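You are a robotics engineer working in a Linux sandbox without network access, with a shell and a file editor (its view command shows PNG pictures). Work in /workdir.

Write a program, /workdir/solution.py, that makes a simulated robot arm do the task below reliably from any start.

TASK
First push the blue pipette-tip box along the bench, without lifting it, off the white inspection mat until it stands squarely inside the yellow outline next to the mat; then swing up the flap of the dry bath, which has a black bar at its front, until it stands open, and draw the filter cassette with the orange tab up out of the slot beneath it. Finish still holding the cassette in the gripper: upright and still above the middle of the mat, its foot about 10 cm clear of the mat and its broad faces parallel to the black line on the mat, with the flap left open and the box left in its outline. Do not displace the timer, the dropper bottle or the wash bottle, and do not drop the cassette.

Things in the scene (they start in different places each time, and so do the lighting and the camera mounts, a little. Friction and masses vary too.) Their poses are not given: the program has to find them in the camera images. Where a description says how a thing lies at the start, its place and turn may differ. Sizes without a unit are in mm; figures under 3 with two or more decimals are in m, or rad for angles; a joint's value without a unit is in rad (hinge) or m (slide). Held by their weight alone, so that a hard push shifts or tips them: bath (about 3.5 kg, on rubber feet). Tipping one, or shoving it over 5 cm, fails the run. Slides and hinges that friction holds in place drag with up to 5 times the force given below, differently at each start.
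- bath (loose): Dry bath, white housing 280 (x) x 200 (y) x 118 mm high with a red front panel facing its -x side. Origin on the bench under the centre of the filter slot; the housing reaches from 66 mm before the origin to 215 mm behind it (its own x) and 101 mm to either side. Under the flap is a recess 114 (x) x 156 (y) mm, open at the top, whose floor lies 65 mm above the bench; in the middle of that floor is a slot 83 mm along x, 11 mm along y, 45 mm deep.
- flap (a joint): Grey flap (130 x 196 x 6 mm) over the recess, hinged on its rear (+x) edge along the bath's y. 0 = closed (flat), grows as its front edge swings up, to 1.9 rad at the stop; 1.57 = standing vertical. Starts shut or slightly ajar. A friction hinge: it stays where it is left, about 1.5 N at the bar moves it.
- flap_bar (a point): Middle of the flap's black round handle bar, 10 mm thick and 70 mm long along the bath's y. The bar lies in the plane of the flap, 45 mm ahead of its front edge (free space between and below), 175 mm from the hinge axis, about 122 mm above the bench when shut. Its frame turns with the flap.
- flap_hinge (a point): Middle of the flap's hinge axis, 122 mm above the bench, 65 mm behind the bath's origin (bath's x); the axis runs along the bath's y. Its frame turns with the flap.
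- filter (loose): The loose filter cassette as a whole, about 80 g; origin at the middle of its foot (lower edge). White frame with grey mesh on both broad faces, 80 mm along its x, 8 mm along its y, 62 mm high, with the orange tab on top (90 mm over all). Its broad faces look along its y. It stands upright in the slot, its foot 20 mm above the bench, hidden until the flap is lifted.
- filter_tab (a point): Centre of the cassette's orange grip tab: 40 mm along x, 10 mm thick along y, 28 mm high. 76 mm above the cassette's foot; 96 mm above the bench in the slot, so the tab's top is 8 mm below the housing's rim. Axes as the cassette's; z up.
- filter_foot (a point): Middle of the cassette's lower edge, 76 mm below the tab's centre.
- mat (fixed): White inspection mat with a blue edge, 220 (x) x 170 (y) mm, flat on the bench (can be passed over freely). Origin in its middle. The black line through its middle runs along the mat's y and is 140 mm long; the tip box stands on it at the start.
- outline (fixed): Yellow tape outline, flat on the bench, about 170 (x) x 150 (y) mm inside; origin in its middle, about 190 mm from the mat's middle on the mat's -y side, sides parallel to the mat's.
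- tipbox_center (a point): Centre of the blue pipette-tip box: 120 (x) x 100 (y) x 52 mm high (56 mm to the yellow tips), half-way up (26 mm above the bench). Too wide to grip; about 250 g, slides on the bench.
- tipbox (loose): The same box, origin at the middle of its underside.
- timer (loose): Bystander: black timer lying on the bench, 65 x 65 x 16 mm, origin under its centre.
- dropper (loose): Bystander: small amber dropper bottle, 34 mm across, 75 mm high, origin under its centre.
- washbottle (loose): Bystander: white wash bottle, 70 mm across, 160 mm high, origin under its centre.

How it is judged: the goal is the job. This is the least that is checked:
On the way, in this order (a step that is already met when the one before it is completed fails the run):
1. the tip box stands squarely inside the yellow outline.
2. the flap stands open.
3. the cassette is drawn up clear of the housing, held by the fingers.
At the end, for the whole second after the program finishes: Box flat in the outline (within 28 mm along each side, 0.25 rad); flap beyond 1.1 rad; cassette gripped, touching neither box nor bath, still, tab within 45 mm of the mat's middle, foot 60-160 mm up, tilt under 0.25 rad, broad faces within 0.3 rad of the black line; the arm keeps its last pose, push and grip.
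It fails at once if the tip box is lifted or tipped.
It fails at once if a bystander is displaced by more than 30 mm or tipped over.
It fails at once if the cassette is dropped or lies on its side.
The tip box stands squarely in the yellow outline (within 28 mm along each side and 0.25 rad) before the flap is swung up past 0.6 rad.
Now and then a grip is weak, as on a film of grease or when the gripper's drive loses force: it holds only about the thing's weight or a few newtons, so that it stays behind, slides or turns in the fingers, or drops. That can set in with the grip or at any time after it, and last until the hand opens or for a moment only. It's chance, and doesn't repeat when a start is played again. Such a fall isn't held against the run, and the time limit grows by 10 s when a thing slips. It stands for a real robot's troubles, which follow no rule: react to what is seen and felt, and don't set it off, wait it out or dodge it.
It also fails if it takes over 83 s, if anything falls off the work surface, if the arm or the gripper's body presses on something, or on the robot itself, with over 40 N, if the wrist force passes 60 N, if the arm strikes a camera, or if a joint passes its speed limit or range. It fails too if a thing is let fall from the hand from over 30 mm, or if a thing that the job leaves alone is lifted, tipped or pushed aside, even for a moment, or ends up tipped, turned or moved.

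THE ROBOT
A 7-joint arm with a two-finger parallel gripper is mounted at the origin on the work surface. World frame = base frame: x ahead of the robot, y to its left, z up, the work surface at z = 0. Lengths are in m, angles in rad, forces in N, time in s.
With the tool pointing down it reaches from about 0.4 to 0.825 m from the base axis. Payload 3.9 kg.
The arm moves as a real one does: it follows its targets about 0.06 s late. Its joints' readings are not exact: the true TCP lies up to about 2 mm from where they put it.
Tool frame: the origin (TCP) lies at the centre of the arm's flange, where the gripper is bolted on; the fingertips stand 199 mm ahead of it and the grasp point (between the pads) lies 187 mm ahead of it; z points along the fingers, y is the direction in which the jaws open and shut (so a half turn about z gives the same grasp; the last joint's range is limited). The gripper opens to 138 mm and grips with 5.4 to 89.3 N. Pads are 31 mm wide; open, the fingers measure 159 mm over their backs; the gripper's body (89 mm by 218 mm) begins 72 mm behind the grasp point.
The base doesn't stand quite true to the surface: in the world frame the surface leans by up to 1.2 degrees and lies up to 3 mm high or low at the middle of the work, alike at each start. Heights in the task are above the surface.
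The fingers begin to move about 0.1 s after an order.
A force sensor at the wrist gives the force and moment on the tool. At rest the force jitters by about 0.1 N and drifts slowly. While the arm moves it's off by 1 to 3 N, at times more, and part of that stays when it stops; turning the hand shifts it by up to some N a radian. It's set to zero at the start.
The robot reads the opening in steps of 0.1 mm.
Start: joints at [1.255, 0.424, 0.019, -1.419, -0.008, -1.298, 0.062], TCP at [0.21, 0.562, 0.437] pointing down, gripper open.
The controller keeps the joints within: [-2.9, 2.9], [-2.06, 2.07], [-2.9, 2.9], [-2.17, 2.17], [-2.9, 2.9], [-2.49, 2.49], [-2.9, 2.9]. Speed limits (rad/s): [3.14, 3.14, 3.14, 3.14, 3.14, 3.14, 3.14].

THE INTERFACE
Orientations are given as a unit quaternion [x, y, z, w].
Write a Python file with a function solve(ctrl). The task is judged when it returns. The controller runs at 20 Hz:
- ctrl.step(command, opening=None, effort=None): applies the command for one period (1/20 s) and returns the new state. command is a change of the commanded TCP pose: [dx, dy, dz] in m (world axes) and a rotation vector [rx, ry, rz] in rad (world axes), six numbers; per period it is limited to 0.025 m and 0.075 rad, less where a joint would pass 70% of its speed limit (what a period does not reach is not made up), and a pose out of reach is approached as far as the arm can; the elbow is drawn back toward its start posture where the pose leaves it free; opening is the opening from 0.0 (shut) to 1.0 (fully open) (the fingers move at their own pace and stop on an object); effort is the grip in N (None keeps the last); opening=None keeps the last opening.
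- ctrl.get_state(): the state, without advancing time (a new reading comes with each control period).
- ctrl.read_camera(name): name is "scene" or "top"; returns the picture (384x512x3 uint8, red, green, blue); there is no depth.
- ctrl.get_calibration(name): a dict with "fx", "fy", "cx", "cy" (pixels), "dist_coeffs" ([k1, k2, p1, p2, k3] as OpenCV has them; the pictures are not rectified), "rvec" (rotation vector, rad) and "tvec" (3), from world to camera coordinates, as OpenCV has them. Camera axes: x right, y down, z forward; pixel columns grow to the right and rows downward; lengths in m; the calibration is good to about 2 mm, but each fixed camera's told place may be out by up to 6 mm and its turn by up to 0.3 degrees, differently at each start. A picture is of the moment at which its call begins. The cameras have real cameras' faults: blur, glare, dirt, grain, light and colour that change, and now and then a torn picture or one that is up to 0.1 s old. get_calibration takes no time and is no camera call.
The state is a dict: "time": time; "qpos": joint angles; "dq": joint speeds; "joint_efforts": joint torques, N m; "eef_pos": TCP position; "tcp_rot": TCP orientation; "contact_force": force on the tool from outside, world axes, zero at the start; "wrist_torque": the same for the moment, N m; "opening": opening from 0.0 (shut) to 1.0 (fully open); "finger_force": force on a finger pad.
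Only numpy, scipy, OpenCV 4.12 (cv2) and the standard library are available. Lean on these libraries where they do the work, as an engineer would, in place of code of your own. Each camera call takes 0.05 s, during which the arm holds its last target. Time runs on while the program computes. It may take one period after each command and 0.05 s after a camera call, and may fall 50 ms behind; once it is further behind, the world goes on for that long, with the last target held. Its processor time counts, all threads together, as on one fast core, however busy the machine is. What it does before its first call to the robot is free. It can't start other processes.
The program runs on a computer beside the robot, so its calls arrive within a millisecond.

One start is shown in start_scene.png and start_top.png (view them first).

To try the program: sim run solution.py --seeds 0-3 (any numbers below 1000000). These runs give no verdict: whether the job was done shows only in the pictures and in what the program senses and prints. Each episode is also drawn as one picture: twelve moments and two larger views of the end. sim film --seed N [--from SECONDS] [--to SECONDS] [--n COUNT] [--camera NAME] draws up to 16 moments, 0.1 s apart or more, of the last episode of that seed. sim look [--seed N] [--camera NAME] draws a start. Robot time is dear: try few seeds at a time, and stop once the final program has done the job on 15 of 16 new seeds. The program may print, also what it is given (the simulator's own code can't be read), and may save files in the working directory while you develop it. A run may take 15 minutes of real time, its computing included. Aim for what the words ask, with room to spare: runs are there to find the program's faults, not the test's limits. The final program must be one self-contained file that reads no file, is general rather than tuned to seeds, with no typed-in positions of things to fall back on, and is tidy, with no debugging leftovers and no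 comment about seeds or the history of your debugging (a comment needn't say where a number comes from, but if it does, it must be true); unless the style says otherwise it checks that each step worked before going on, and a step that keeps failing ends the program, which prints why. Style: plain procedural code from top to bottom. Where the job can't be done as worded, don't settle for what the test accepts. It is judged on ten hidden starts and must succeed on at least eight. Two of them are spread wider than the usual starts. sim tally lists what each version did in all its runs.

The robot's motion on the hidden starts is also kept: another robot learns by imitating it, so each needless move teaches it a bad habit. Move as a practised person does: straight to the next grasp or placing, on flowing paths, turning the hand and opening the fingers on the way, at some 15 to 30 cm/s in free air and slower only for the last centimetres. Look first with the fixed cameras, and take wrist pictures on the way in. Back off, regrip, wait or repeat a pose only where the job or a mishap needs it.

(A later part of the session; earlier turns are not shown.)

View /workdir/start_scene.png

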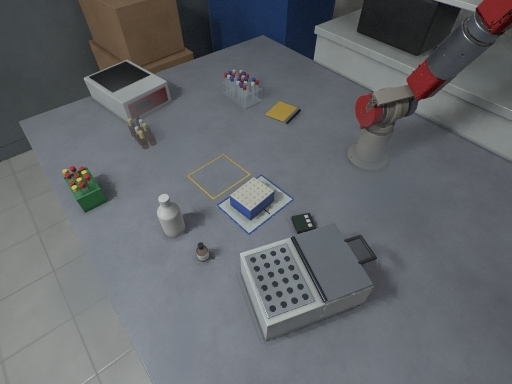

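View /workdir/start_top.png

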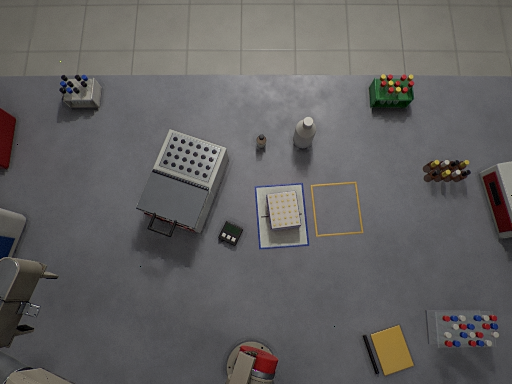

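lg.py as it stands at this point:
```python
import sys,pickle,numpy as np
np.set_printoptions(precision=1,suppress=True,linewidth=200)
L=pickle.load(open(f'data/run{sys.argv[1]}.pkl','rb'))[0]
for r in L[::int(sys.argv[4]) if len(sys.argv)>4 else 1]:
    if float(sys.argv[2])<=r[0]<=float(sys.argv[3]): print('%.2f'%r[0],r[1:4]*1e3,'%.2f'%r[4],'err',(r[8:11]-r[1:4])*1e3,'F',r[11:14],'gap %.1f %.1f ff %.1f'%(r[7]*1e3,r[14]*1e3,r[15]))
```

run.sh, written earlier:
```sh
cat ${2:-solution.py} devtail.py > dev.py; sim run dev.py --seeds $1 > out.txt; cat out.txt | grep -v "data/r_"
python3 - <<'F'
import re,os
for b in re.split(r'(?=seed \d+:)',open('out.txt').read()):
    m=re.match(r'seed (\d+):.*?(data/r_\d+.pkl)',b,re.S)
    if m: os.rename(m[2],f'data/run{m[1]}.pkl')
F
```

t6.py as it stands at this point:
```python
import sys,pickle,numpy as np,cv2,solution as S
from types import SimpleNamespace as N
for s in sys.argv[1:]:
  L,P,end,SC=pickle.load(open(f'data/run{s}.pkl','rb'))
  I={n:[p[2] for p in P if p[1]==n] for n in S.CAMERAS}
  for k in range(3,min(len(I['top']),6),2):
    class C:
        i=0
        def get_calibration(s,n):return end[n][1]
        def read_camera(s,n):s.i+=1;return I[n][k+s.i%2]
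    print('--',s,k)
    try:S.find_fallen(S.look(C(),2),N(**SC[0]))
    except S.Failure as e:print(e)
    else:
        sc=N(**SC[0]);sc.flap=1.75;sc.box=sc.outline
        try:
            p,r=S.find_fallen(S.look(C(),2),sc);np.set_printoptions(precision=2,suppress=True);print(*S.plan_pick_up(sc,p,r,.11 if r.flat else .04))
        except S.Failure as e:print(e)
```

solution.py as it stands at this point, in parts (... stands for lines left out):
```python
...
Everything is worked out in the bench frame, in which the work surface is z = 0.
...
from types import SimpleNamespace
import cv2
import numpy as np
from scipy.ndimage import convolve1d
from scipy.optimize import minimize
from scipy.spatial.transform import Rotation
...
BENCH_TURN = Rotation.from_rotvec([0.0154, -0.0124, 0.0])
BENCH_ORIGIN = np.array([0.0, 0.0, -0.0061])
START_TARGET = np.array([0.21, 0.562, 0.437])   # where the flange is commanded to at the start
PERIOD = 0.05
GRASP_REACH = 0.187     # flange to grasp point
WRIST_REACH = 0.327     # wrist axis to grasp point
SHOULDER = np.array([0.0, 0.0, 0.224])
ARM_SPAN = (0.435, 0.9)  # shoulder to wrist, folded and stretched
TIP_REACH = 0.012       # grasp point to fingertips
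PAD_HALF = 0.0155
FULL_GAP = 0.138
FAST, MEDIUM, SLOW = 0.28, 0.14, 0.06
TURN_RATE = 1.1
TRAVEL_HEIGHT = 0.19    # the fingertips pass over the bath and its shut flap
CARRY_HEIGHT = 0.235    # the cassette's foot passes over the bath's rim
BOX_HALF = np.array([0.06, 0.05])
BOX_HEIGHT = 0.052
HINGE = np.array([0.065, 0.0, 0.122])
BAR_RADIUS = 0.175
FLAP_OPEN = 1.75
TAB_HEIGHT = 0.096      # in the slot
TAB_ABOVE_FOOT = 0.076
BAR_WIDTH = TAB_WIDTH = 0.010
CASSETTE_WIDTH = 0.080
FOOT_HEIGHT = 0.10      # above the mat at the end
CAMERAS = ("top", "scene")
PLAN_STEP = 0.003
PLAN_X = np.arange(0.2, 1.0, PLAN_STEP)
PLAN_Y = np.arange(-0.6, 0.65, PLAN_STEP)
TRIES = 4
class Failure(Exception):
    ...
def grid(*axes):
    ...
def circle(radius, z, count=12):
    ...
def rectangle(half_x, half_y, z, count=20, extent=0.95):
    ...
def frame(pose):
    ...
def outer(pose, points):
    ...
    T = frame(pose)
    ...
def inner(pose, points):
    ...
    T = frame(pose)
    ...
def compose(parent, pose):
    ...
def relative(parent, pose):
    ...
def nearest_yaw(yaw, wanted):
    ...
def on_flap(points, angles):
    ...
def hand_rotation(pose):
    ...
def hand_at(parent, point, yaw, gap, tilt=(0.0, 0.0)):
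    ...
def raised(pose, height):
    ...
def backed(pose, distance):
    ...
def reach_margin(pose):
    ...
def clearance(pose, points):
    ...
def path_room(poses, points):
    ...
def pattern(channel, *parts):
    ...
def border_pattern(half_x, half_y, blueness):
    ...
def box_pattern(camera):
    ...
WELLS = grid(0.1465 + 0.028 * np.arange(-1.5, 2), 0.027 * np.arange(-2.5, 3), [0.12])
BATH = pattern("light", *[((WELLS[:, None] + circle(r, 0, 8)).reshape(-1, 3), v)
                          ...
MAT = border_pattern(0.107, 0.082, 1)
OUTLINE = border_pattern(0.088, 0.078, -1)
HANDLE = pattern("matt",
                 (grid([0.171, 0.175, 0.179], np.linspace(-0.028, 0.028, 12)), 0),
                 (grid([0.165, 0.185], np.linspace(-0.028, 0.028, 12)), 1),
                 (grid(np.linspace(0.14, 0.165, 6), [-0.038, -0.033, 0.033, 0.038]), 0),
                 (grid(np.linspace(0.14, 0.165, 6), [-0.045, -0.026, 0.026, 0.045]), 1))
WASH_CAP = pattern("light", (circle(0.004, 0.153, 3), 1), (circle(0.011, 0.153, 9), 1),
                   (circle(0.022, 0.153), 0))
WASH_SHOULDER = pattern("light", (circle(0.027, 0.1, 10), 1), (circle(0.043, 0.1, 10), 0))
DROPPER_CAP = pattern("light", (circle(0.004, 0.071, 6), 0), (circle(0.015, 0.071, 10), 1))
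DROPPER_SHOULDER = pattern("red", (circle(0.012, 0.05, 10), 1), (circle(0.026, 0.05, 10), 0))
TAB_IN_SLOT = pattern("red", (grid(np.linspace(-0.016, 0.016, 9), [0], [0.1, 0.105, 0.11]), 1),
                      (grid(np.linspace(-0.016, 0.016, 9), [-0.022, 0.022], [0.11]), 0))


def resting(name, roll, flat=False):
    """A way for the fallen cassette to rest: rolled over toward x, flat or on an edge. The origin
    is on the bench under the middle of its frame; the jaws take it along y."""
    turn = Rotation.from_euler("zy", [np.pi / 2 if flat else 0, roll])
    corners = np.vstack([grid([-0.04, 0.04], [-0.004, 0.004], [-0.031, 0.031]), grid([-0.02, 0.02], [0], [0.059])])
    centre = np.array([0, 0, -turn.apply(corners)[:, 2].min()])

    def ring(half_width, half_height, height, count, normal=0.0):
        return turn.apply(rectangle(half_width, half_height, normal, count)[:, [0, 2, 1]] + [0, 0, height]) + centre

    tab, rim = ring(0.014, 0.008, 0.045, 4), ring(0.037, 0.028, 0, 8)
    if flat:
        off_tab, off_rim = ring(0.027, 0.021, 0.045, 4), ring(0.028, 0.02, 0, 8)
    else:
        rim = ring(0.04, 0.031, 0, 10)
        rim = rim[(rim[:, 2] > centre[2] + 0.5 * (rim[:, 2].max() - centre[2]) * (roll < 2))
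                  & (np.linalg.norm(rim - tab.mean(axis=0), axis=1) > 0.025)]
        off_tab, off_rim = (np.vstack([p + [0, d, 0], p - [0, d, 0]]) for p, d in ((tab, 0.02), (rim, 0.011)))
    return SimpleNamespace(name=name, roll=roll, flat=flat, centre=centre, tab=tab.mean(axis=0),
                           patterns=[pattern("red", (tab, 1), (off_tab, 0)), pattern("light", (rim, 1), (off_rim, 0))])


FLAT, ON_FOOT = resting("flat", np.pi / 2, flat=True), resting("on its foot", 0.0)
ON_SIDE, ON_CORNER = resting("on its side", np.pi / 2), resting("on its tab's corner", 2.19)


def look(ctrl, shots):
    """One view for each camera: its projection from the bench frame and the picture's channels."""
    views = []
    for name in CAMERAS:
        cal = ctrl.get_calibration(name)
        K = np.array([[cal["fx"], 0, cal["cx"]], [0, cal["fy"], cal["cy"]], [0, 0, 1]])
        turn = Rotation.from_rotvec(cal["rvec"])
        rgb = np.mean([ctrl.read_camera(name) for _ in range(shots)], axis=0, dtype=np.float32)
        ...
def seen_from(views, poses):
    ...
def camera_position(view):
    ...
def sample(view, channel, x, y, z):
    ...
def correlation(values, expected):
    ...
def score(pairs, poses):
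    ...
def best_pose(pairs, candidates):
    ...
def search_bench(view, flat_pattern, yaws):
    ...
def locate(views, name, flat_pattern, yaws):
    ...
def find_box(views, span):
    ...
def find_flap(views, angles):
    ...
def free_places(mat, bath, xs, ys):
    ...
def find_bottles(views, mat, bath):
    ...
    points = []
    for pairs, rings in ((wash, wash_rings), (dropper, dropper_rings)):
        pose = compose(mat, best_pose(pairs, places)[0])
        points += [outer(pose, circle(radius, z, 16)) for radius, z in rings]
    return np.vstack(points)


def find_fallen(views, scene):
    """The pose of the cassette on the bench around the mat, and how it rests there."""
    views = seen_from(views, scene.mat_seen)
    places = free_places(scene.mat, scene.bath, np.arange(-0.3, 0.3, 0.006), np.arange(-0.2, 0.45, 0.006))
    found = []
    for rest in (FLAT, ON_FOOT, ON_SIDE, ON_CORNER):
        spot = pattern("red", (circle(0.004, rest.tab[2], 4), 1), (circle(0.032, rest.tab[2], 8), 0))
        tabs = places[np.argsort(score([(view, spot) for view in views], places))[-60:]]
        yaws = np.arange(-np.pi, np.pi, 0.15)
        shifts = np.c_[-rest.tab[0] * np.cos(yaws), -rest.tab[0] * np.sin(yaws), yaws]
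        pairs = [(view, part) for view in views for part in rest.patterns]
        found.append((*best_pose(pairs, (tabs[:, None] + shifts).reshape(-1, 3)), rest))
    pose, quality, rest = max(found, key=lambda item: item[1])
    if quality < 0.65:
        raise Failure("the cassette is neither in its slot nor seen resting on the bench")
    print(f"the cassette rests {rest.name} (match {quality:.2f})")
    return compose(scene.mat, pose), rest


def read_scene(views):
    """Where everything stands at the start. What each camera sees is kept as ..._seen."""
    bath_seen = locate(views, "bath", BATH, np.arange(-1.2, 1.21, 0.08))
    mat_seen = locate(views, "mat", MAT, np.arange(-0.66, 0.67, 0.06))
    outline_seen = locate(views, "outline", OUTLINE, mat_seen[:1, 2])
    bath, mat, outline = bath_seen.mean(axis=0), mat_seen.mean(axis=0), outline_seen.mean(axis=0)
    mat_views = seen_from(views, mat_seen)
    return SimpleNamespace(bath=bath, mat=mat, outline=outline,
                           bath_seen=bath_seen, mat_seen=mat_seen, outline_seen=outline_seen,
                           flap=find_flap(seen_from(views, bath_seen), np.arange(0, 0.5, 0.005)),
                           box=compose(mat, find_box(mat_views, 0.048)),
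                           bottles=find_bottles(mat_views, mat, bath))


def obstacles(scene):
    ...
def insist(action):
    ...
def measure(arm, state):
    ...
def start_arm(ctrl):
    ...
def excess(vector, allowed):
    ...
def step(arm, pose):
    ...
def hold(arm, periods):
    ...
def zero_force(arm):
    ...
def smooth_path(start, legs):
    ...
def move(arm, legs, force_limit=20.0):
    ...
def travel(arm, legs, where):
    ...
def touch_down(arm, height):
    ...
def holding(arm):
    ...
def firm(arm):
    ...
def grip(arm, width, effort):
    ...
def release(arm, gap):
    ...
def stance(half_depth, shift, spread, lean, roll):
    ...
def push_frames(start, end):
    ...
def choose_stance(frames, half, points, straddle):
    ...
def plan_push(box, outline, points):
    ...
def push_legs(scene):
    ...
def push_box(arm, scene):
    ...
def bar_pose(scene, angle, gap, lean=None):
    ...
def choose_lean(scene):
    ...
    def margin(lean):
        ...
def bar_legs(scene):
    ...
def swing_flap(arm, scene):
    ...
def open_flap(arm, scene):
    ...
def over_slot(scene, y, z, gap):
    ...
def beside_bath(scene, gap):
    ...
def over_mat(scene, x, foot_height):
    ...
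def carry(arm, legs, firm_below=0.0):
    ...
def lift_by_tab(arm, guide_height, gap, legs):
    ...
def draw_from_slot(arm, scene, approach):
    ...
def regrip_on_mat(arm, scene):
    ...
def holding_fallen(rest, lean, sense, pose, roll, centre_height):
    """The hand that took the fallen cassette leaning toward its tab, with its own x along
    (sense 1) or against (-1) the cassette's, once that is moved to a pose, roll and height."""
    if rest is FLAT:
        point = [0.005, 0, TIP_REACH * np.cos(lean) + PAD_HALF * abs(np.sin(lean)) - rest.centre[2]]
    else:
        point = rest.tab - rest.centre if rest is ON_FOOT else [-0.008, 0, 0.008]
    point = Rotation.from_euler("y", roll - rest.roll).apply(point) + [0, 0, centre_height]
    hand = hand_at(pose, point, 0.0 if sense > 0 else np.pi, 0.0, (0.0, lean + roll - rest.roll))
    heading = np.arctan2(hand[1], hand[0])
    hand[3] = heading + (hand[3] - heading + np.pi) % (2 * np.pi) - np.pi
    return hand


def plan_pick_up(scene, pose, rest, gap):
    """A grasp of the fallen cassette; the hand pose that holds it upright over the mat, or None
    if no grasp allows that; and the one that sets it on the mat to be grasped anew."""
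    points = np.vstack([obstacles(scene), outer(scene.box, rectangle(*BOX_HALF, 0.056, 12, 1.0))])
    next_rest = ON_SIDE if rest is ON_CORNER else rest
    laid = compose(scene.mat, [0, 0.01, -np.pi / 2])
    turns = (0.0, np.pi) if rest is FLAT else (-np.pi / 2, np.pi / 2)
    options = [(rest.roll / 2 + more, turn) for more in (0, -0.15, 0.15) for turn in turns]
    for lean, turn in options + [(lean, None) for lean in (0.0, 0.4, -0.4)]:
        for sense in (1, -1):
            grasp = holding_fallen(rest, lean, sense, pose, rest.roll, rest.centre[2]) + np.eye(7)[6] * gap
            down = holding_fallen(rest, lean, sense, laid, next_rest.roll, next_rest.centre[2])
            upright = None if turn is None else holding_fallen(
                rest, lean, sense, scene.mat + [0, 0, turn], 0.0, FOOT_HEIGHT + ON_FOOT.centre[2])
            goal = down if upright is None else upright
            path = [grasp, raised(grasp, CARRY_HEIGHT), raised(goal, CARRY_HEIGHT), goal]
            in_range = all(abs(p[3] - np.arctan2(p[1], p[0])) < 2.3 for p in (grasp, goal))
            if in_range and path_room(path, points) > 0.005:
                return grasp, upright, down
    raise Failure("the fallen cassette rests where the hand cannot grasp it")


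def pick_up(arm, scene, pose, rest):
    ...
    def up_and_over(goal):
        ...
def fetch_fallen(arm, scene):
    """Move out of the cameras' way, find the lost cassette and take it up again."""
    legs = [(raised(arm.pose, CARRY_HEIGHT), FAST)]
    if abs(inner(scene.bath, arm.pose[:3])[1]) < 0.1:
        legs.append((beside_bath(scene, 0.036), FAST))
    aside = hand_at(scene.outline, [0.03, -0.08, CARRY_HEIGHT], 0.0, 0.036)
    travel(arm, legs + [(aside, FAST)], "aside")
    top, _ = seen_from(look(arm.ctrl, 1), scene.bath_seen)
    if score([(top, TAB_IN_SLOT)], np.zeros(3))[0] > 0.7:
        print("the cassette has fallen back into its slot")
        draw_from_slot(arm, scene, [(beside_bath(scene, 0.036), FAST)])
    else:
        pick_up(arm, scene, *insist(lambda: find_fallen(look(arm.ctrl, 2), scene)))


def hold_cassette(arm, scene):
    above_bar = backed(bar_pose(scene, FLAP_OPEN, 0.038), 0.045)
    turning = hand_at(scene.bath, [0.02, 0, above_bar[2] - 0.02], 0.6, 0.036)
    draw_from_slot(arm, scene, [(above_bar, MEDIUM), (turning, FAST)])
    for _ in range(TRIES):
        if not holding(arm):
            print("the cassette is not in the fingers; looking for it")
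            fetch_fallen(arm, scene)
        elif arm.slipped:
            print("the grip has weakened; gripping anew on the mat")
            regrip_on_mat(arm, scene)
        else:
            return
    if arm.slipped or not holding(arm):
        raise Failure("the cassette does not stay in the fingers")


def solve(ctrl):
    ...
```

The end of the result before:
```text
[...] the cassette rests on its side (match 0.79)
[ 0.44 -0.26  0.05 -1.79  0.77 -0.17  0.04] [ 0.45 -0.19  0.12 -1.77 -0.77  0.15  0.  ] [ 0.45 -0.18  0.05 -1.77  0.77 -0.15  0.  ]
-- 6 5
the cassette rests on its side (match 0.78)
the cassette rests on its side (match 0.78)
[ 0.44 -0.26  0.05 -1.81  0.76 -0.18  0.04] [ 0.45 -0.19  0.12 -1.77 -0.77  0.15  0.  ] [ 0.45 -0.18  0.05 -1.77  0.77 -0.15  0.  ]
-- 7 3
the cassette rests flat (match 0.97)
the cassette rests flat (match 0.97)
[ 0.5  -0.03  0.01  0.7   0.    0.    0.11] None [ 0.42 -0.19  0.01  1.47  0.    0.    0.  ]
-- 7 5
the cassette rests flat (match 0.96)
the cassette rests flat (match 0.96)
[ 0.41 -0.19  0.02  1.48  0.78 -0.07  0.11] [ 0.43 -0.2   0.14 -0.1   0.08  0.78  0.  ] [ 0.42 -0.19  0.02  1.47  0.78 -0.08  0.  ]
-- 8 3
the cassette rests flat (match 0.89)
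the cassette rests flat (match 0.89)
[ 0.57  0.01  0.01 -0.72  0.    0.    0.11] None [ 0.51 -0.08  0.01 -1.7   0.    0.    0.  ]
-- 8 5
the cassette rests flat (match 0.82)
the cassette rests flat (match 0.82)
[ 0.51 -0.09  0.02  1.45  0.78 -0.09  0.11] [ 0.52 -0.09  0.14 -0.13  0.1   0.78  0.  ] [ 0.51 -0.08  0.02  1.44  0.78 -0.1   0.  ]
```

```bash
cd /workdir; sed -i 's/if abs(inner(scene.bath, arm.pose\[:3\])\[1\]) < 0.1:/if np.linalg.norm(arm.pose[:2] - scene.bath[:2]) < 0.11:/' solution.py
F='grep -v "q range\|drawn\|^1 run"'
bash run.sh 6 "('drop','arm.effort==50 and .16<arm.pose[2]<.1765 and arm.pose[1]<0')" | eval $F | tail -n +8
bash run.sh 19 "('weak','arm.effort==50 and arm.pose[2]>.2')" | eval $F| tail -n +8
bash run.sh 10 "('weak','arm.effort==50 and arm.pose[2]>.11')" | eval $F| tail -n +8
bash run.sh 11 "('drop','arm.effort==22 and arm.pose[2]>.21')" | eval $F
bash run.sh 15 "('drop','arm.effort==50 and arm.pose[2]>.17')" | eval $F| tail -n +8
```

```text
      [grip 16.63-17.23 -> True Fmax 3.5 moved [0. 0. 0.] gap 9.8 ff 50.0]
      INJECT ('drop', 'arm.effort==50 and .16<arm.pose[2]<.1765 and arm.pose[1]<0') 21.1333
      [carry 17.23-21.28 -> False Fmax 4.8 moved [ -10.1 -510.4   79.9] gap 15.7 ff 0.0]
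    the cassette is not in the fingers; looking for it
      [move 21.28-23.33 -> True Fmax 3.6 moved [  -7.4 -266.9   58.7] gap 35.8 ff 0.0]
    the cassette rests on its side (match 0.82)
      [move 23.73-27.07 -> True Fmax 2.6 moved [  -3.5  206.8 -187. ] gap 40.1 ff 0.0]
      [grip 27.07-27.73 -> True Fmax 1.0 moved [0. 0. 0.] gap 7.8 ff 60.0]
      [carry 27.73-31.38 -> True Fmax 2.9 moved [12.6 67.9 74.9] gap 7.8 ff 60.0]
    done: the cassette is held above the mat
      [grip 16.22-16.92 -> True Fmax 4.2 moved [-0.2 -0.5  0. ] gap 9.8 ff 50.0]
      INJECT ('weak', 'arm.effort==50 and arm.pose[2]>.2') 18.1167
      [carry 16.92-20.57 -> True Fmax 3.9 moved [  62.9 -302.8   79.9] gap 9.9 ff 5.4]
    the grip has weakened; gripping anew on the mat
      [carry 20.57-21.82 -> True Fmax 2.2 moved [  0.1   0.5 -69.9] gap 9.9 ff 5.4]
      [move 21.92-23.67 -> True Fmax 2.5 moved [  0.   0. -33.] gap 9.9 ff 5.4]
      [move 23.87-24.32 -> True Fmax 1.6 moved [0.  0.  2.9] gap 19.0 ff 0.0]
      [grip 24.32-24.77 -> True Fmax 1.0 moved [0. 0. 0.] gap 9.8 ff 50.0]
      [carry 24.77-26.47 -> True Fmax 1.8 moved [ 0.   0.  99.9] gap 9.8 ff 50.0]
    done: the cassette is held above the mat
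      [grip 15.57-16.27 -> True Fmax 3.9 moved [-0.2 -0.6  0. ] gap 9.8 ff 50.0]
      INJECT ('weak', 'arm.effort==50 and arm.pose[2]>.11') 16.6167
      [carry 16.27-16.67 -> False Fmax 2.6 moved [ 0.   0.  15.9] gap 9.9 ff 5.4]
    the grip on the tab fails; gripping again
      [move 16.77-17.42 -> False Fmax 3.9 moved [ 0.   0.  -7.5] gap 11.8 ff 5.3]
      [move 17.62-18.17 -> True Fmax 3.1 moved [ 0.   0.  -8.4] gap 36.0 ff 0.0]
      [grip 18.17-18.82 -> True Fmax 4.8 moved [-0.1 -0.5  0. ] gap 9.8 ff 50.0]
      [carry 18.82-22.52 -> True Fmax 6.0 moved [  -2.  -283.1   79.9] gap 9.8 ff 50.0]
    done: the cassette is held above the mat
seed 11: ran (29.42 s, 0.37 s of it while the program computed)
  peaks (forces smoothed over 0.04 s; joint_speed as a share of its limit): {'wrist_N': 9.16, 'joint_speed': 0.43}
      [move 0.57-10.27 -> True Fmax 5.3 moved [ 192.1 -234.2 -106.2] gap 38.0 ff 0.0]
    box 3, -3 mm and 0.00 rad from the outline's middle
      [grip 10.37-11.77 -> True Fmax 8.5 moved [6.3 0.1 0. ] gap 9.4 ff 22.0]
      INJECT ('drop', 'arm.effort==22 and arm.pose[2]>.21') 12.5167
      [swing_flap 11.77-12.67 -> False Fmax 5.4 moved [36.4 -1.8 82.2] gap 14.8 ff 0.4]
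    the bar is lost; looking for it
      [move 12.87-14.37 -> True Fmax 6.3 moved [  45.7 -196.5   49.9] gap 38.0 ff 0.0]
      [move 14.57-16.37 -> True Fmax 3.6 moved [-51.7 198.8 -54.9] gap 38.0 ff 0.0]
      [grip 16.37-17.67 -> True Fmax 6.1 moved [-4.5 -0.1  0. ] gap 9.5 ff 22.0]
      [swing_flap 17.67-19.62 -> True Fmax 8.9 moved [177.5   1.   73.7] gap 9.5 ff 22.0]
      [move 19.82-22.87 -> True Fmax 2.6 moved [ -99.6    0.6 -193.9] gap 36.0 ff 0.0]
      [grip 22.87-23.47 -> True Fmax 1.7 moved [0. 0. 0.] gap 9.8 ff 50.0]
      [carry 23.47-28.02 -> True Fmax 4.5 moved [-118.2 -545.5   79.9] gap 9.8 ff 50.0]
    done: the cassette is held above the mat
      [grip 16.88-17.52 -> True Fmax 2.6 moved [-0.1 -0.2  0. ] gap 9.8 ff 50.0]
      INJECT ('drop', 'arm.effort==50 and arm.pose[2]>.17') 18.475
      [carry 17.52-18.62 -> False Fmax 2.1 moved [ 0.   0.1 88.4] gap 15.7 ff 0.0]
    the cassette is not in the fingers; looking for it
      [move 18.62-21.88 -> True Fmax 3.5 moved [ 109.4 -716.4   50.2] gap 36.0 ff 0.0]
    stopped: the cassette is neither in its slot nor seen resting on the bench
```

```bash
cd /workdir; python3 - <<'E'
import pickle,numpy as np,cv2
rows=[]
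for s in (6,19,15):
    L,P,end,SC=pickle.load(open(f'data/run{s}.pkl','rb'))
    rows.append(cv2.resize(np.hstack([end['top'][0][90:290,100:400],end['scene'][0][110:310,130:430]]),None,fx=3,fy=3,interpolation=cv2.INTER_CUBIC))
cv2.imwrite('z1.png',np.vstack(rows)[...,::-1])
E
python3 lg.py 11 10.3 11.9; python3 lg.py 11 16.6 17.8 2
```

View /workdir/z1.png

```text
10.42 [405.3 331.4 138.6] 1.59 err [-0.  -0.2  0.2] F [0.4 0.3 0.1] gap 38.0 38.0 ff 0.0
10.47 [405.3 331.4 138.6] 1.59 err [-0.2 -0.4  0.2] F [0.4 0.1 0.1] gap 38.0 38.0 ff 0.0
10.52 [405.3 331.4 138.6] 1.59 err [-0.4 -0.5 -0.1] F [ 0.3  0.2 -0.2] gap 33.0 38.0 ff 0.0
10.57 [405.3 331.4 138.6] 1.59 err [-0.7 -0.8 -0.3] F [-0.  -0.1 -0.4] gap 28.0 38.0 ff 0.0
10.62 [405.3 331.4 138.6] 1.59 err [-0.8 -0.9 -0.5] F [-0.  -0.1 -0.1] gap 23.0 34.9 ff 0.0
10.67 [405.3 331.4 138.6] 1.59 err [-1.1 -1.1 -0.7] F [-0.2 -0.1 -0.1] gap 18.0 30.6 ff 0.0
10.72 [405.3 331.4 138.6] 1.59 err [-1.2 -1.2 -0.8] F [ 0.  -0.1 -0.3] gap 13.0 25.9 ff 0.0
10.77 [405.3 331.4 138.6] 1.59 err [-0.  -0.7 -1. ] F [ 0.5 -0.8 -0.8] gap 8.0 21.0 ff 0.2
10.82 [405.3 331.4 138.6] 1.59 err [ 2.2 -0.7 -0.9] F [ 4.8  2.9 -2.7] gap 3.0 16.0 ff 2.5
10.87 [405.9 331.4 138.6] 1.59 err [ 4.  -1.1 -0.7] F [ 5.8  5.6 -2.8] gap 0.0 11.0 ff 2.7
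10.92 [406.6 331.4 138.6] 1.59 err [ 3.8 -1.8 -0.6] F [ 3.   3.3 -0.4] gap 0.0 9.7 ff 8.0
10.97 [406.9 331.4 138.6] 1.59 err [ 3.5 -1.7 -0.7] F [3.  1.7 0.8] gap 0.0 9.7 ff 8.0
11.02 [407.3 331.4 138.6] 1.59 err [ 3.1 -1.7 -0.7] F [2.  1.9 0.4] gap 0.0 9.7 ff 8.0
11.07 [407.6 331.5 138.6] 1.59 err [ 2.8 -1.7 -0.6] F [ 2.6  1.9 -0.2] gap 0.0 9.7 ff 8.0
11.12 [407.9 331.5 138.6] 1.59 err [ 2.5 -1.7 -0.6] F [ 3.   1.9 -1.5] gap 0.0 9.7 ff 8.0
11.17 [408.2 331.5 138.6] 1.59 err [ 2.1 -1.7 -0.6] F [ 2.9  2.2 -2. ] gap 0.0 9.7 ff 8.0
11.22 [408.6 331.5 138.6] 1.59 err [ 1.8 -1.7 -0.6] F [ 3.   1.9 -2.3] gap 0.0 9.7 ff 8.0
11.27 [409.  331.5 138.6] 1.59 err [ 1.4 -1.7 -0.6] F [ 3.5  1.4 -3.1] gap 0.0 9.7 ff 8.0
11.32 [409.4 331.5 138.6] 1.59 err [ 1.  -1.7 -0.6] F [ 3.5  1.  -3.3] gap 0.0 9.7 ff 8.0
11.37 [409.8 331.5 138.6] 1.59 err [ 0.5 -1.7 -0.6] F [ 3.3  0.7 -3.5] gap 0.0 9.7 ff 8.0
11.42 [410.2 331.5 138.6] 1.59 err [ 0.1 -1.7 -0.5] F [ 3.   0.3 -3.7] gap 0.0 9.8 ff 8.0
11.47 [410.6 331.5 138.6] 1.59 err [-0.2 -1.7 -0.5] F [ 2.8 -0.1 -3.7] gap 0.0 9.8 ff 8.0
11.52 [410.9 331.5 138.6] 1.59 err [-0.5 -1.7 -0.5] F [ 2.4 -0.5 -3.5] gap 0.0 9.8 ff 8.0
11.57 [411.2 331.5 138.6] 1.59 err [-0.8 -1.7 -0.5] F [ 1.9 -0.9 -3.4] gap 0.0 9.8 ff 8.0
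11.62 [411.4 331.5 138.6] 1.59 err [-1.1 -1.7 -0.5] F [ 1.6 -1.2 -3.4] gap 0.0 9.8 ff 8.0
11.67 [411.6 331.5 138.6] 1.59 err [-1.2 -1.7 -0.5] F [ 1.1 -1.7 -3.4] gap 0.0 9.8 ff 8.0
11.72 [411.6 331.5 138.6] 1.59 err [-1.2 -1.7 -0.5] F [ 0.8 -1.9 -3. ] gap 0.0 9.4 ff 22.0
11.77 [411.6 331.5 138.6] 1.59 err [-1.2 -1.7 -0.3] F [ 1.  -1.9 -3.1] gap 0.0 9.4 ff 22.0
11.82 [411.8 331.3 138.7] 1.59 err [-1.3 -1.5 -0.3] F [ 1.  -2.  -3.2] gap 0.0 9.4 ff 22.0
11.87 [412.  331.1 139.2] 1.59 err [-1.5 -1.3 -0.7] F [ 0.5 -1.7 -3.2] gap 0.0 9.4 ff 22.0
16.62 [442.1 332.1 216. ] 1.59 err [ 0.2 -0.2  0.2] F [ 0.   0.  -0.1] gap 23.0 34.9 ff 0.0
16.72 [442.1 332.1 216. ] 1.59 err [ 0.1 -0.3  0.1] F [-0.  -0.1  0. ] gap 13.0 25.9 ff 0.0
16.82 [442.1 332.1 216. ] 1.59 err [ 0.  -0.3  0. ] F [ 0.  -0.2 -0.1] gap 3.0 16.0 ff 0.0
16.92 [441.9 332.1 216. ] 1.59 err [-1.7 -1.  -0.2] F [-2.7 -0.7  1. ] gap 0.0 9.8 ff 8.0
17.02 [441.3 332.1 216. ] 1.59 err [-1.1 -1.  -0.2] F [-2.3 -1.2  0.5] gap 0.0 9.8 ff 8.0
17.12 [440.7 332.1 216. ] 1.59 err [-0.5 -0.9 -0.2] F [-3.1 -1.9  0.3] gap 0.0 9.8 ff 8.0
17.22 [440.  332.1 216. ] 1.59 err [ 0.2 -0.9 -0.3] F [-3.1 -2.5  4.5] gap 0.0 9.9 ff 8.0
17.32 [439.2 332.1 216. ] 1.59 err [ 0.6 -0.9 -0.8] F [-3.1 -2.5  4.4] gap 0.0 9.9 ff 8.0
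17.42 [438.5 332.  216. ] 1.59 err [ 1.  -0.9 -1.4] F [-2.7 -2.5  4.5] gap 0.0 9.9 ff 8.0
17.52 [437.8 332.  216. ] 1.59 err [ 1.3 -0.9 -1.9] F [-2.1 -2.   3.4] gap 0.0 9.9 ff 8.0
17.62 [437.5 332.  216. ] 1.59 err [ 1.6 -0.9 -1.8] F [-0.9 -0.7  0.3] gap 0.0 9.5 ff 22.0
17.72 [437.6 332.  216.1] 1.59 err [ 1.5 -0.9 -1.8] F [ 0.  -0.4 -2.5] gap 0.0 9.5 ff 22.0
```

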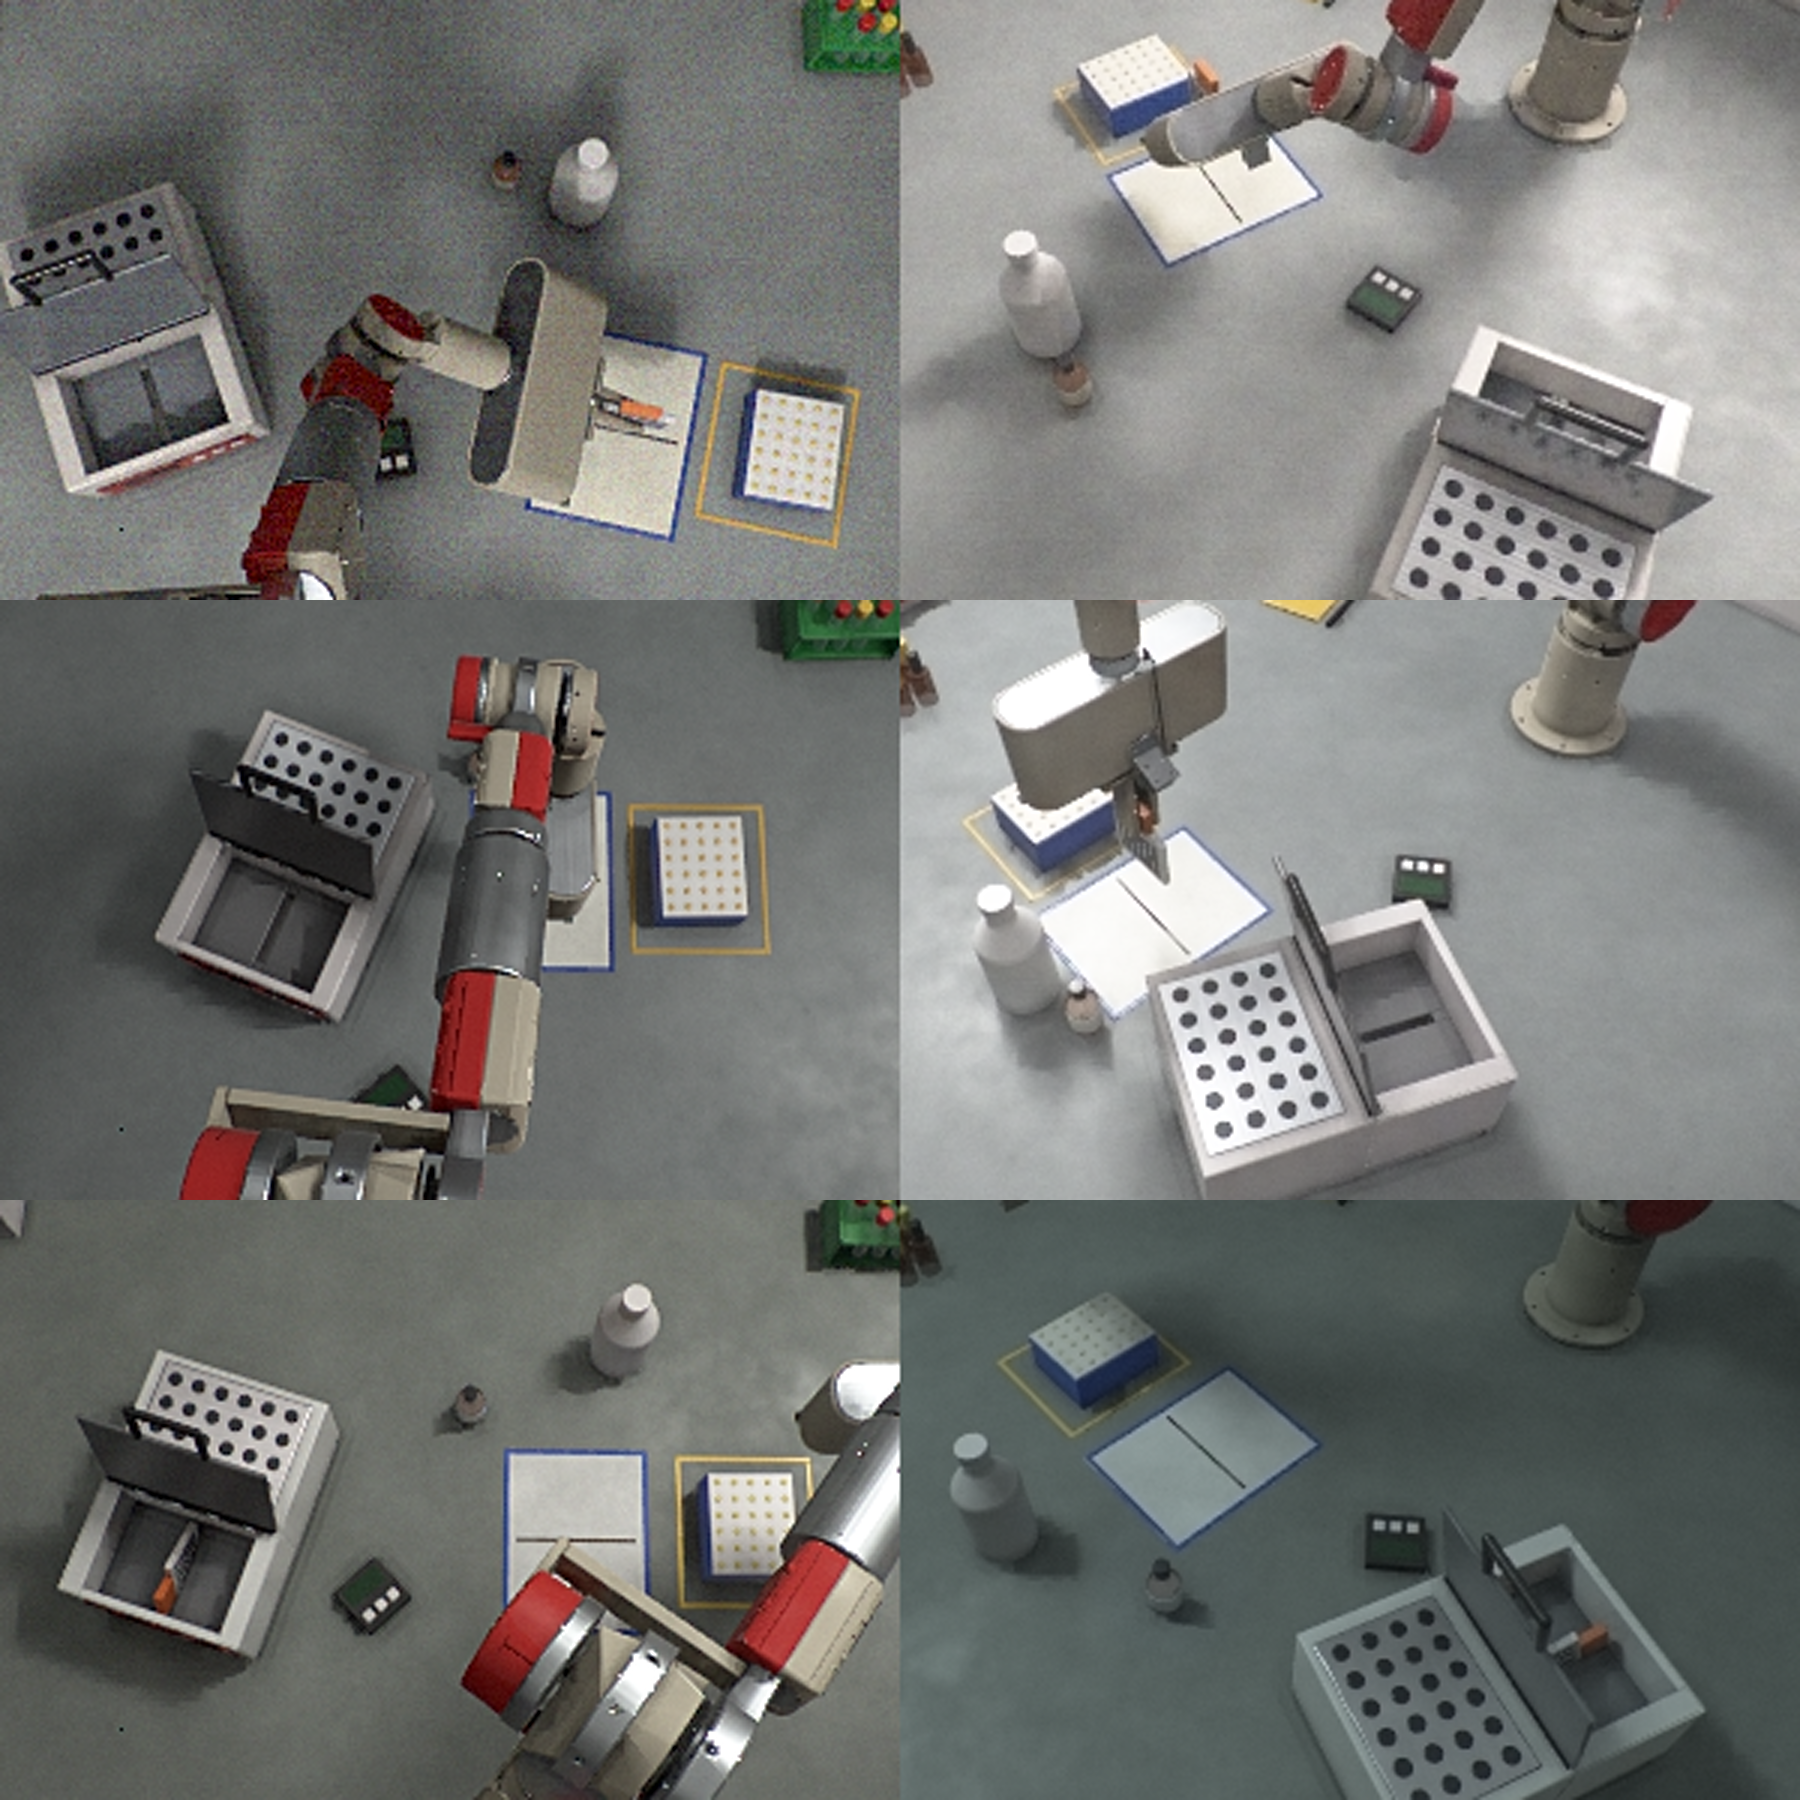

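```bash
cd /workdir; python3 - <<'E'
s=open('solution.py').read()
a=s.index('TAB_IN_SLOT =');b=s.index('\n\ndef resting')
s=s[:a]+s[b:]
s=s.replace('''def find_fallen(''','''def find_tab_at_slot(views):
    """The tab's (x, z) in views in the bath's frame, or None if the cassette is not in the slot."""
    found = []
    for z in np.arange(0.09, 0.146, 0.004):
        tab = grid(np.linspace(-0.014, 0.014, 5), [0], z + np.array([0, 0.006, 0.012]))
        around = np.vstack([grid(np.linspace(-0.014, 0.014, 5), [-0.018, 0.018], [z + 0.006]),
                            grid([-0.03, 0.03], [0], z + np.array([0, 0.006, 0.012]))])
        places = grid(np.arange(-0.04, 0.041, 0.002), [0], [0])
        top, scene = (score([(view, pattern("red", (tab, 1), (around, 0)))], places) for view in views)
        scores = top + np.maximum(scene, 0.5)   # the flap often hides the slot from the side
        found.append((scores.max(), top[scores.argmax()], places[scores.argmax(), 0], z))
    _, quality, x, z = max(found)
    return (x, z) if quality > 0.65 else None


def find_fallen(''')
open('solution.py','w').write(s)
E
cat > t7.py <<'E'
import sys,pickle,numpy as np,cv2,solution as S
T=[]
for f in ['data/run15.pkl','keep/run2.pkl','keep/run4.pkl','keep/run7.pkl','keep/run8.pkl']:
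  L,P,end,SC=pickle.load(open(f,'rb'))
  I={n:[p[2] for p in P if p[1]==n] for n in S.CAMERAS}
  class C:
        def get_calibration(s,n):return end[n][1]
        def read_camera(s,n):return I[n][3]
  V=S.seen_from(S.look(C(),1),SC[0]['bath_seen']);print(f,S.find_tab_at_slot(V))
  if not T:
    Z,X=np.meshgrid(np.arange(.18,.03,-.00025),np.arange(-.08,.08,.00025),indexing='ij')
    for v,n in zip(V,S.CAMERAS):
        v['rgb']=I[n][3];T.append(S.sample(v,'rgb',X,0*X,Z))
cv2.imwrite('z1.png',cv2.convertScaleAbs(np.hstack(T)[...,::-1],alpha=1.6))
E
python3 t7.py
```

View /workdir/z1.png

```text
data/run15.pkl (np.float64(-0.031999999999999994), np.float64(0.09))
keep/run2.pkl None
keep/run4.pkl None
keep/run7.pkl None
keep/run8.pkl None
```

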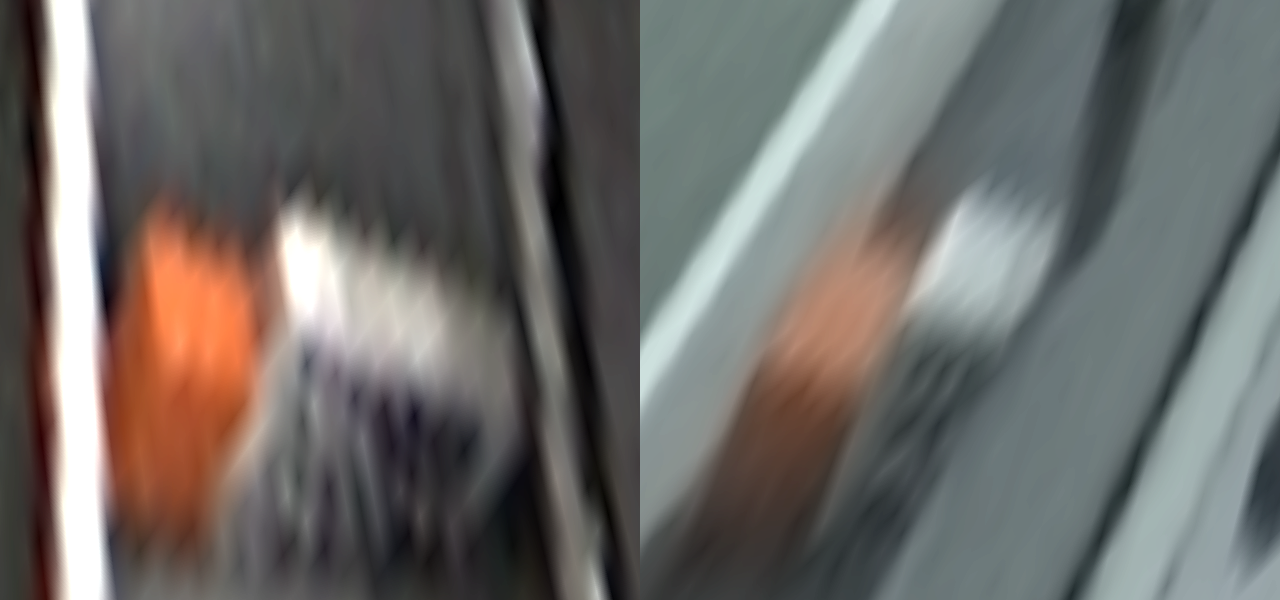

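```bash
cd /workdir; cp data/run15.pkl keep/; python3 - <<'E'
s=open('solution.py').read()
a=s.index('def resting');b=s.index('FLAT, ON_FOOT =')
s=s[:a]+'''def resting(name, roll, flat=False, lowest=0.0):
    """A way for the fallen cassette to rest: rolled over toward x, flat or on an edge, its lowest
    corner at a height. The origin is under the middle of its frame; the jaws take it along y."""
    turn = Rotation.from_euler("zy", [np.pi / 2 if flat else 0, roll])
    corners = np.vstack([grid([-0.04, 0.04], [-0.004, 0.004], [-0.031, 0.031]), grid([-0.02, 0.02], [0], [0.059])])
    centre = np.array([0, 0, lowest - turn.apply(corners)[:, 2].min()])

    def ring(half_width, half_height, middle, count):
        return centre + turn.apply(rectangle(half_width, half_height, 0, count)[:, [0, 2, 1]] + [0, 0, middle])

    tab = ring(0.014, 0.008, 0.045, 4)
    if flat:
        rim, off_tab, off_rim = ring(0.037, 0.028, 0, 8), ring(0.027, 0.021, 0.045, 4), ring(0.028, 0.02, 0, 8)
    else:
        rim = ring(0.04, 0.031, 0, 10)
        facing_up = ring(0.041, 0.032, 0, 10)[:, 2] > rim[:, 2] + 0.0003
        rim = rim[facing_up & (rim[:, 2] > centre[2]) & (np.linalg.norm(rim - tab.mean(axis=0), axis=1) > 0.025)]
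        off_tab, off_rim = (np.vstack([p + [0, d, 0], p - [0, d, 0]]) for p, d in ((tab, 0.02), (rim, 0.011)))
        off_tab = np.vstack([off_tab, ring(0.029, 0.023, 0.045, 4)])
    return SimpleNamespace(name=name, roll=roll, flat=flat, centre=centre, tab=tab.mean(axis=0),
                           patterns=[pattern("red", (tab, 1), (off_tab, 0)), pattern("light", (rim, 1), (off_rim, 0))])


'''+s[b:]
s=s.replace('''resting("on its tab's corner", 2.19)
''','''resting("on its tab's corner", 2.19)
SEATED = resting("in its slot", 0.0, lowest=0.02)
WEDGED = [resting("wedged in its slot", roll, lowest=lowest)
          for roll, lowest in grid(np.arange(0.25, 1.9, 0.12), np.arange(0.025, 0.066, 0.008))]
''')
a=s.index('def find_tab_at_slot');b=s.index('def read_scene')
s=s[:a]+'''def find_in_slot(views, scene):
    """The best fit of the cassette in the slot's plane, as (score, pose, rest)."""
    top, oblique = seen_from(views, scene.bath_seen)
    found = []
    for rest in [SEATED] + WEDGED:
        poses = np.zeros((1, 3)) if rest is SEATED else grid(np.arange(-0.024, 0.025, 0.003), [0], [0, np.pi])
        above, aslant = (score([(view, part) for part in rest.patterns], poses) for view in (top, oblique))
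        scores = (above + np.maximum(aslant, above - 0.25)) / 2    # the flap often hides the slot aslant
        found.append((scores.max(), compose(scene.bath, poses[scores.argmax()]), rest))
    return max(found, key=lambda fit: fit[0])


def find_fallen(views, scene):
    """The pose of the lost cassette, in the slot or on the bench around the mat, and how it rests."""
    found = [find_in_slot(views, scene)]
    views = seen_from(views, scene.mat_seen)
    places = free_places(scene.mat, scene.bath, np.arange(-0.3, 0.3, 0.006), np.arange(-0.2, 0.45, 0.006))
    for rest in (FLAT, ON_FOOT, ON_SIDE, ON_CORNER):
        spot = pattern("red", (circle(0.004, rest.tab[2], 4), 1), (circle(0.032, rest.tab[2], 8), 0))
        tabs = places[np.argsort(score([(view, spot) for view in views], places))[-60:]]
        yaws = np.arange(-np.pi, np.pi, 0.15)
        shifts = np.c_[-rest.tab[0] * np.cos(yaws), -rest.tab[0] * np.sin(yaws), yaws]
        pose, quality = best_pose([(view, part) for view in views for part in rest.patterns],
                                  (tabs[:, None] + shifts).reshape(-1, 3))
        found.append((quality, compose(scene.mat, pose), rest))
    print([(round(float(f[0]), 2), round(f[2].roll, 2), np.round(f[2].tab, 3).tolist()) for f in found]) #DBG
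    quality, pose, rest = max(found, key=lambda fit: fit[0])
    if quality < 0.6:
        raise Failure("the cassette is not seen resting in its slot or on the bench")
    print(f"the cassette rests {rest.name}")
    return pose, rest


'''+s[b:]
s=s.replace("point = rest.tab - rest.centre if rest is ON_FOOT else [-0.008, 0, 0.008]","point = rest.tab - rest.centre if rest.roll < 0.5 else [-0.008, 0, 0.016]")
s=s.replace("next_rest = ON_SIDE if rest is ON_CORNER else rest","next_rest = FLAT if rest is FLAT else ON_FOOT if rest.roll < 0.8 else ON_SIDE")
s=s.replace("options = [(rest.roll / 2 + more, turn) for more in (0, -0.15, 0.15) for turn in turns]","""leans = rest.roll / 2 + np.array([0, -0.15, 0.15, -0.3, -0.45, -0.6])
    options = [(lean, turn) for lean in leans if rest.roll - lean < 1.25 for turn in turns]""")
a=s.index("    top, _ = seen_from(look");b=s.index("def hold_cassette")
s=s[:a]+'''    pose, rest = insist(lambda: find_fallen(look(arm.ctrl, 2), scene))
    if rest is SEATED:
        draw_from_slot(arm, scene, [(beside_bath(scene, 0.036), FAST)])
    else:
        pick_up(arm, scene, pose, rest)


'''+s[b:]
open('solution.py','w').write(s)
E
sed -i "s#data/run{s}#keep/run{s}#; s/    try:S.find_fallen(S.look(C(),2),N(\*\*SC\[0\]))/    try:pass/" t6.py; python3 t6.py 15 2 3 4 6 7 8
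```

```text
-- 15 3
[(0.76, np.float64(1.45), [0.045, 0.0, 0.074]), (0.42, 1.57, [0.045, 0.0, 0.004]), (0.34, 0.0, [0.0, 0.0, 0.076]), (0.39, 1.57, [0.045, 0.0, 0.04]), (0.37, 2.19, [0.037, 0.0, 0.024])]
the cassette rests wedged in its slot
[ 0.48  0.31  0.08  2.86 -0.12 -0.41  0.04] [ 0.53 -0.15  0.12  1.6   1.02  0.03  0.  ] [ 0.53 -0.11  0.06 -1.55  0.55  0.01  0.  ]
-- 15 5
[(0.76, np.float64(1.45), [0.045, 0.0, 0.074]), (0.43, 1.57, [0.045, 0.0, 0.004]), (0.36, 0.0, [0.0, 0.0, 0.076]), (0.4, 1.57, [0.045, 0.0, 0.04]), (0.39, 2.19, [0.037, 0.0, 0.024])]
the cassette rests wedged in its slot
[ 0.48  0.31  0.08  2.86 -0.12 -0.41  0.04] [ 0.53 -0.15  0.12  1.6   1.02  0.03  0.  ] [ 0.53 -0.11  0.06 -1.55  0.55  0.01  0.  ]
-- 2 3
[(0.27, np.float64(1.21), [0.042, 0.0, 0.089]), (0.5, 1.57, [0.045, 0.0, 0.004]), (0.38, 0.0, [0.0, 0.0, 0.076]), (0.5, 1.57, [0.045, 0.0, 0.04]), (0.64, 2.19, [0.037, 0.0, 0.024])]
the cassette rests on its tab's corner
the fallen cassette rests where the hand cannot grasp it
-- 3 3
[(0.32, np.float64(1.81), [0.044, 0.0, 0.061]), (0.96, 1.57, [0.045, 0.0, 0.004]), (0.51, 0.0, [0.0, 0.0, 0.076]), (0.45, 1.57, [0.045, 0.0, 0.04]), (0.48, 2.19, [0.037, 0.0, 0.024])]
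the cassette rests flat
[ 0.59 -0.09  0.02  1.44  0.78 -0.1   0.11] [ 0.54 -0.06  0.14 -0.03  0.02  0.79  0.  ] [ 0.52 -0.06  0.02  1.54  0.79 -0.02  0.  ]
-- 4 3
[(0.31, np.float64(1.69), [0.045, 0.0, 0.071]), (0.49, 1.57, [0.045, 0.0, 0.004]), (0.33, 0.0, [0.0, 0.0, 0.076]), (0.69, 1.57, [0.045, 0.0, 0.04]), (0.59, 2.19, [0.037, 0.0, 0.024])]
the cassette rests on its side
[0.43 0.06 0.06 1.55 0.   0.   0.04] None [ 0.44 -0.04  0.06 -1.6   0.    0.    0.  ]
-- 4 5
[(0.3, np.float64(1.69), [0.045, 0.0, 0.063]), (0.5, 1.57, [0.045, 0.0, 0.004]), (0.37, 0.0, [0.0, 0.0, 0.076]), (0.68, 1.57, [0.045, 0.0, 0.04]), (0.56, 2.19, [0.037, 0.0, 0.024])]
the cassette rests on its side
[0.43 0.06 0.06 1.55 0.   0.   0.04] None [ 0.44 -0.04  0.06 -1.6   0.    0.    0.  ]
-- 6 3
[(0.34, np.float64(1.81), [0.044, 0.0, 0.085]), (0.47, 1.57, [0.045, 0.0, 0.004]), (0.38, 0.0, [0.0, 0.0, 0.076]), (0.72, 1.57, [0.045, 0.0, 0.04]), (0.44, 2.19, [0.037, 0.0, 0.024])]
the cassette rests on its side
[ 0.44 -0.26  0.06 -1.78  0.77 -0.16  0.04] [ 0.45 -0.19  0.12 -1.77 -0.77  0.15  0.  ] [ 0.45 -0.18  0.06 -1.77  0.77 -0.15  0.  ]
-- 6 5
[(0.34, np.float64(1.81), [0.044, 0.0, 0.069]), (0.51, 1.57, [0.045, 0.0, 0.004]), (0.37, 0.0, [0.0, 0.0, 0.076]), (0.71, 1.57, [0.045, 0.0, 0.04]), (0.43, 2.19, [0.037, 0.0, 0.024])]
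the cassette rests on its side
[ 0.44 -0.26  0.06 -1.79  0.77 -0.17  0.04] [ 0.45 -0.19  0.12 -1.77 -0.77  0.15  0.  ] [ 0.45 -0.18  0.06 -1.77  0.77 -0.15  0.  ]
-- 7 3
[(0.24, np.float64(1.81), [0.044, 0.0, 0.069]), (0.97, 1.57, [0.045, 0.0, 0.004]), (0.42, 0.0, [0.0, 0.0, 0.076]), (0.39, 1.57, [0.045, 0.0, 0.04]), (0.44, 2.19, [0.037, 0.0, 0.024])]
the cassette rests flat
[ 0.5  -0.03  0.01  0.7   0.    0.    0.11] None [ 0.42 -0.19  0.01  1.47  0.    0.    0.  ]
-- 7 5
[(0.23, np.float64(1.81), [0.044, 0.0, 0.069]), (0.96, 1.57, [0.045, 0.0, 0.004]), (0.38, 0.0, [0.0, 0.0, 0.076]), (0.4, 1.57, [0.045, 0.0, 0.04]), (0.44, 2.19, [0.037, 0.0, 0.024])]
the cassette rests flat
[ 0.41 -0.19  0.02  1.48  0.78 -0.07  0.11] [ 0.43 -0.2   0.14 -0.1   0.08  0.78  0.  ] [ 0.42 -0.19  0.02  1.47  0.78 -0.08  0.  ]
-- 8 3
[(0.34, np.float64(1.81), [0.044, 0.0, 0.061]), (0.89, 1.57, [0.045, 0.0, 0.004]), (0.32, 0.0, [0.0, 0.0, 0.076]), (0.45, 1.57, [0.045, 0.0, 0.04]), (0.42, 2.19, [0.037, 0.0, 0.024])]
the cassette rests flat
[ 0.57  0.01  0.01 -0.72  0.    0.    0.11] None [ 0.51 -0.08  0.01 -1.7   0.    0.    0.  ]
-- 8 5
[(0.36, np.float64(1.81), [0.044, 0.0, 0.061]), (0.82, 1.57, [0.045, 0.0, 0.004]), (0.34, 0.0, [0.0, 0.0, 0.076]), (0.44, 1.57, [0.045, 0.0, 0.04]), (0.43, 2.19, [0.037, 0.0, 0.024])]
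the cassette rests flat
[ 0.51 -0.09  0.02  1.45  0.78 -0.09  0.11] [ 0.52 -0.09  0.14 -0.13  0.1   0.78  0.  ] [ 0.51 -0.08  0.02  1.44  0.78 -0.1   0.  ]
```

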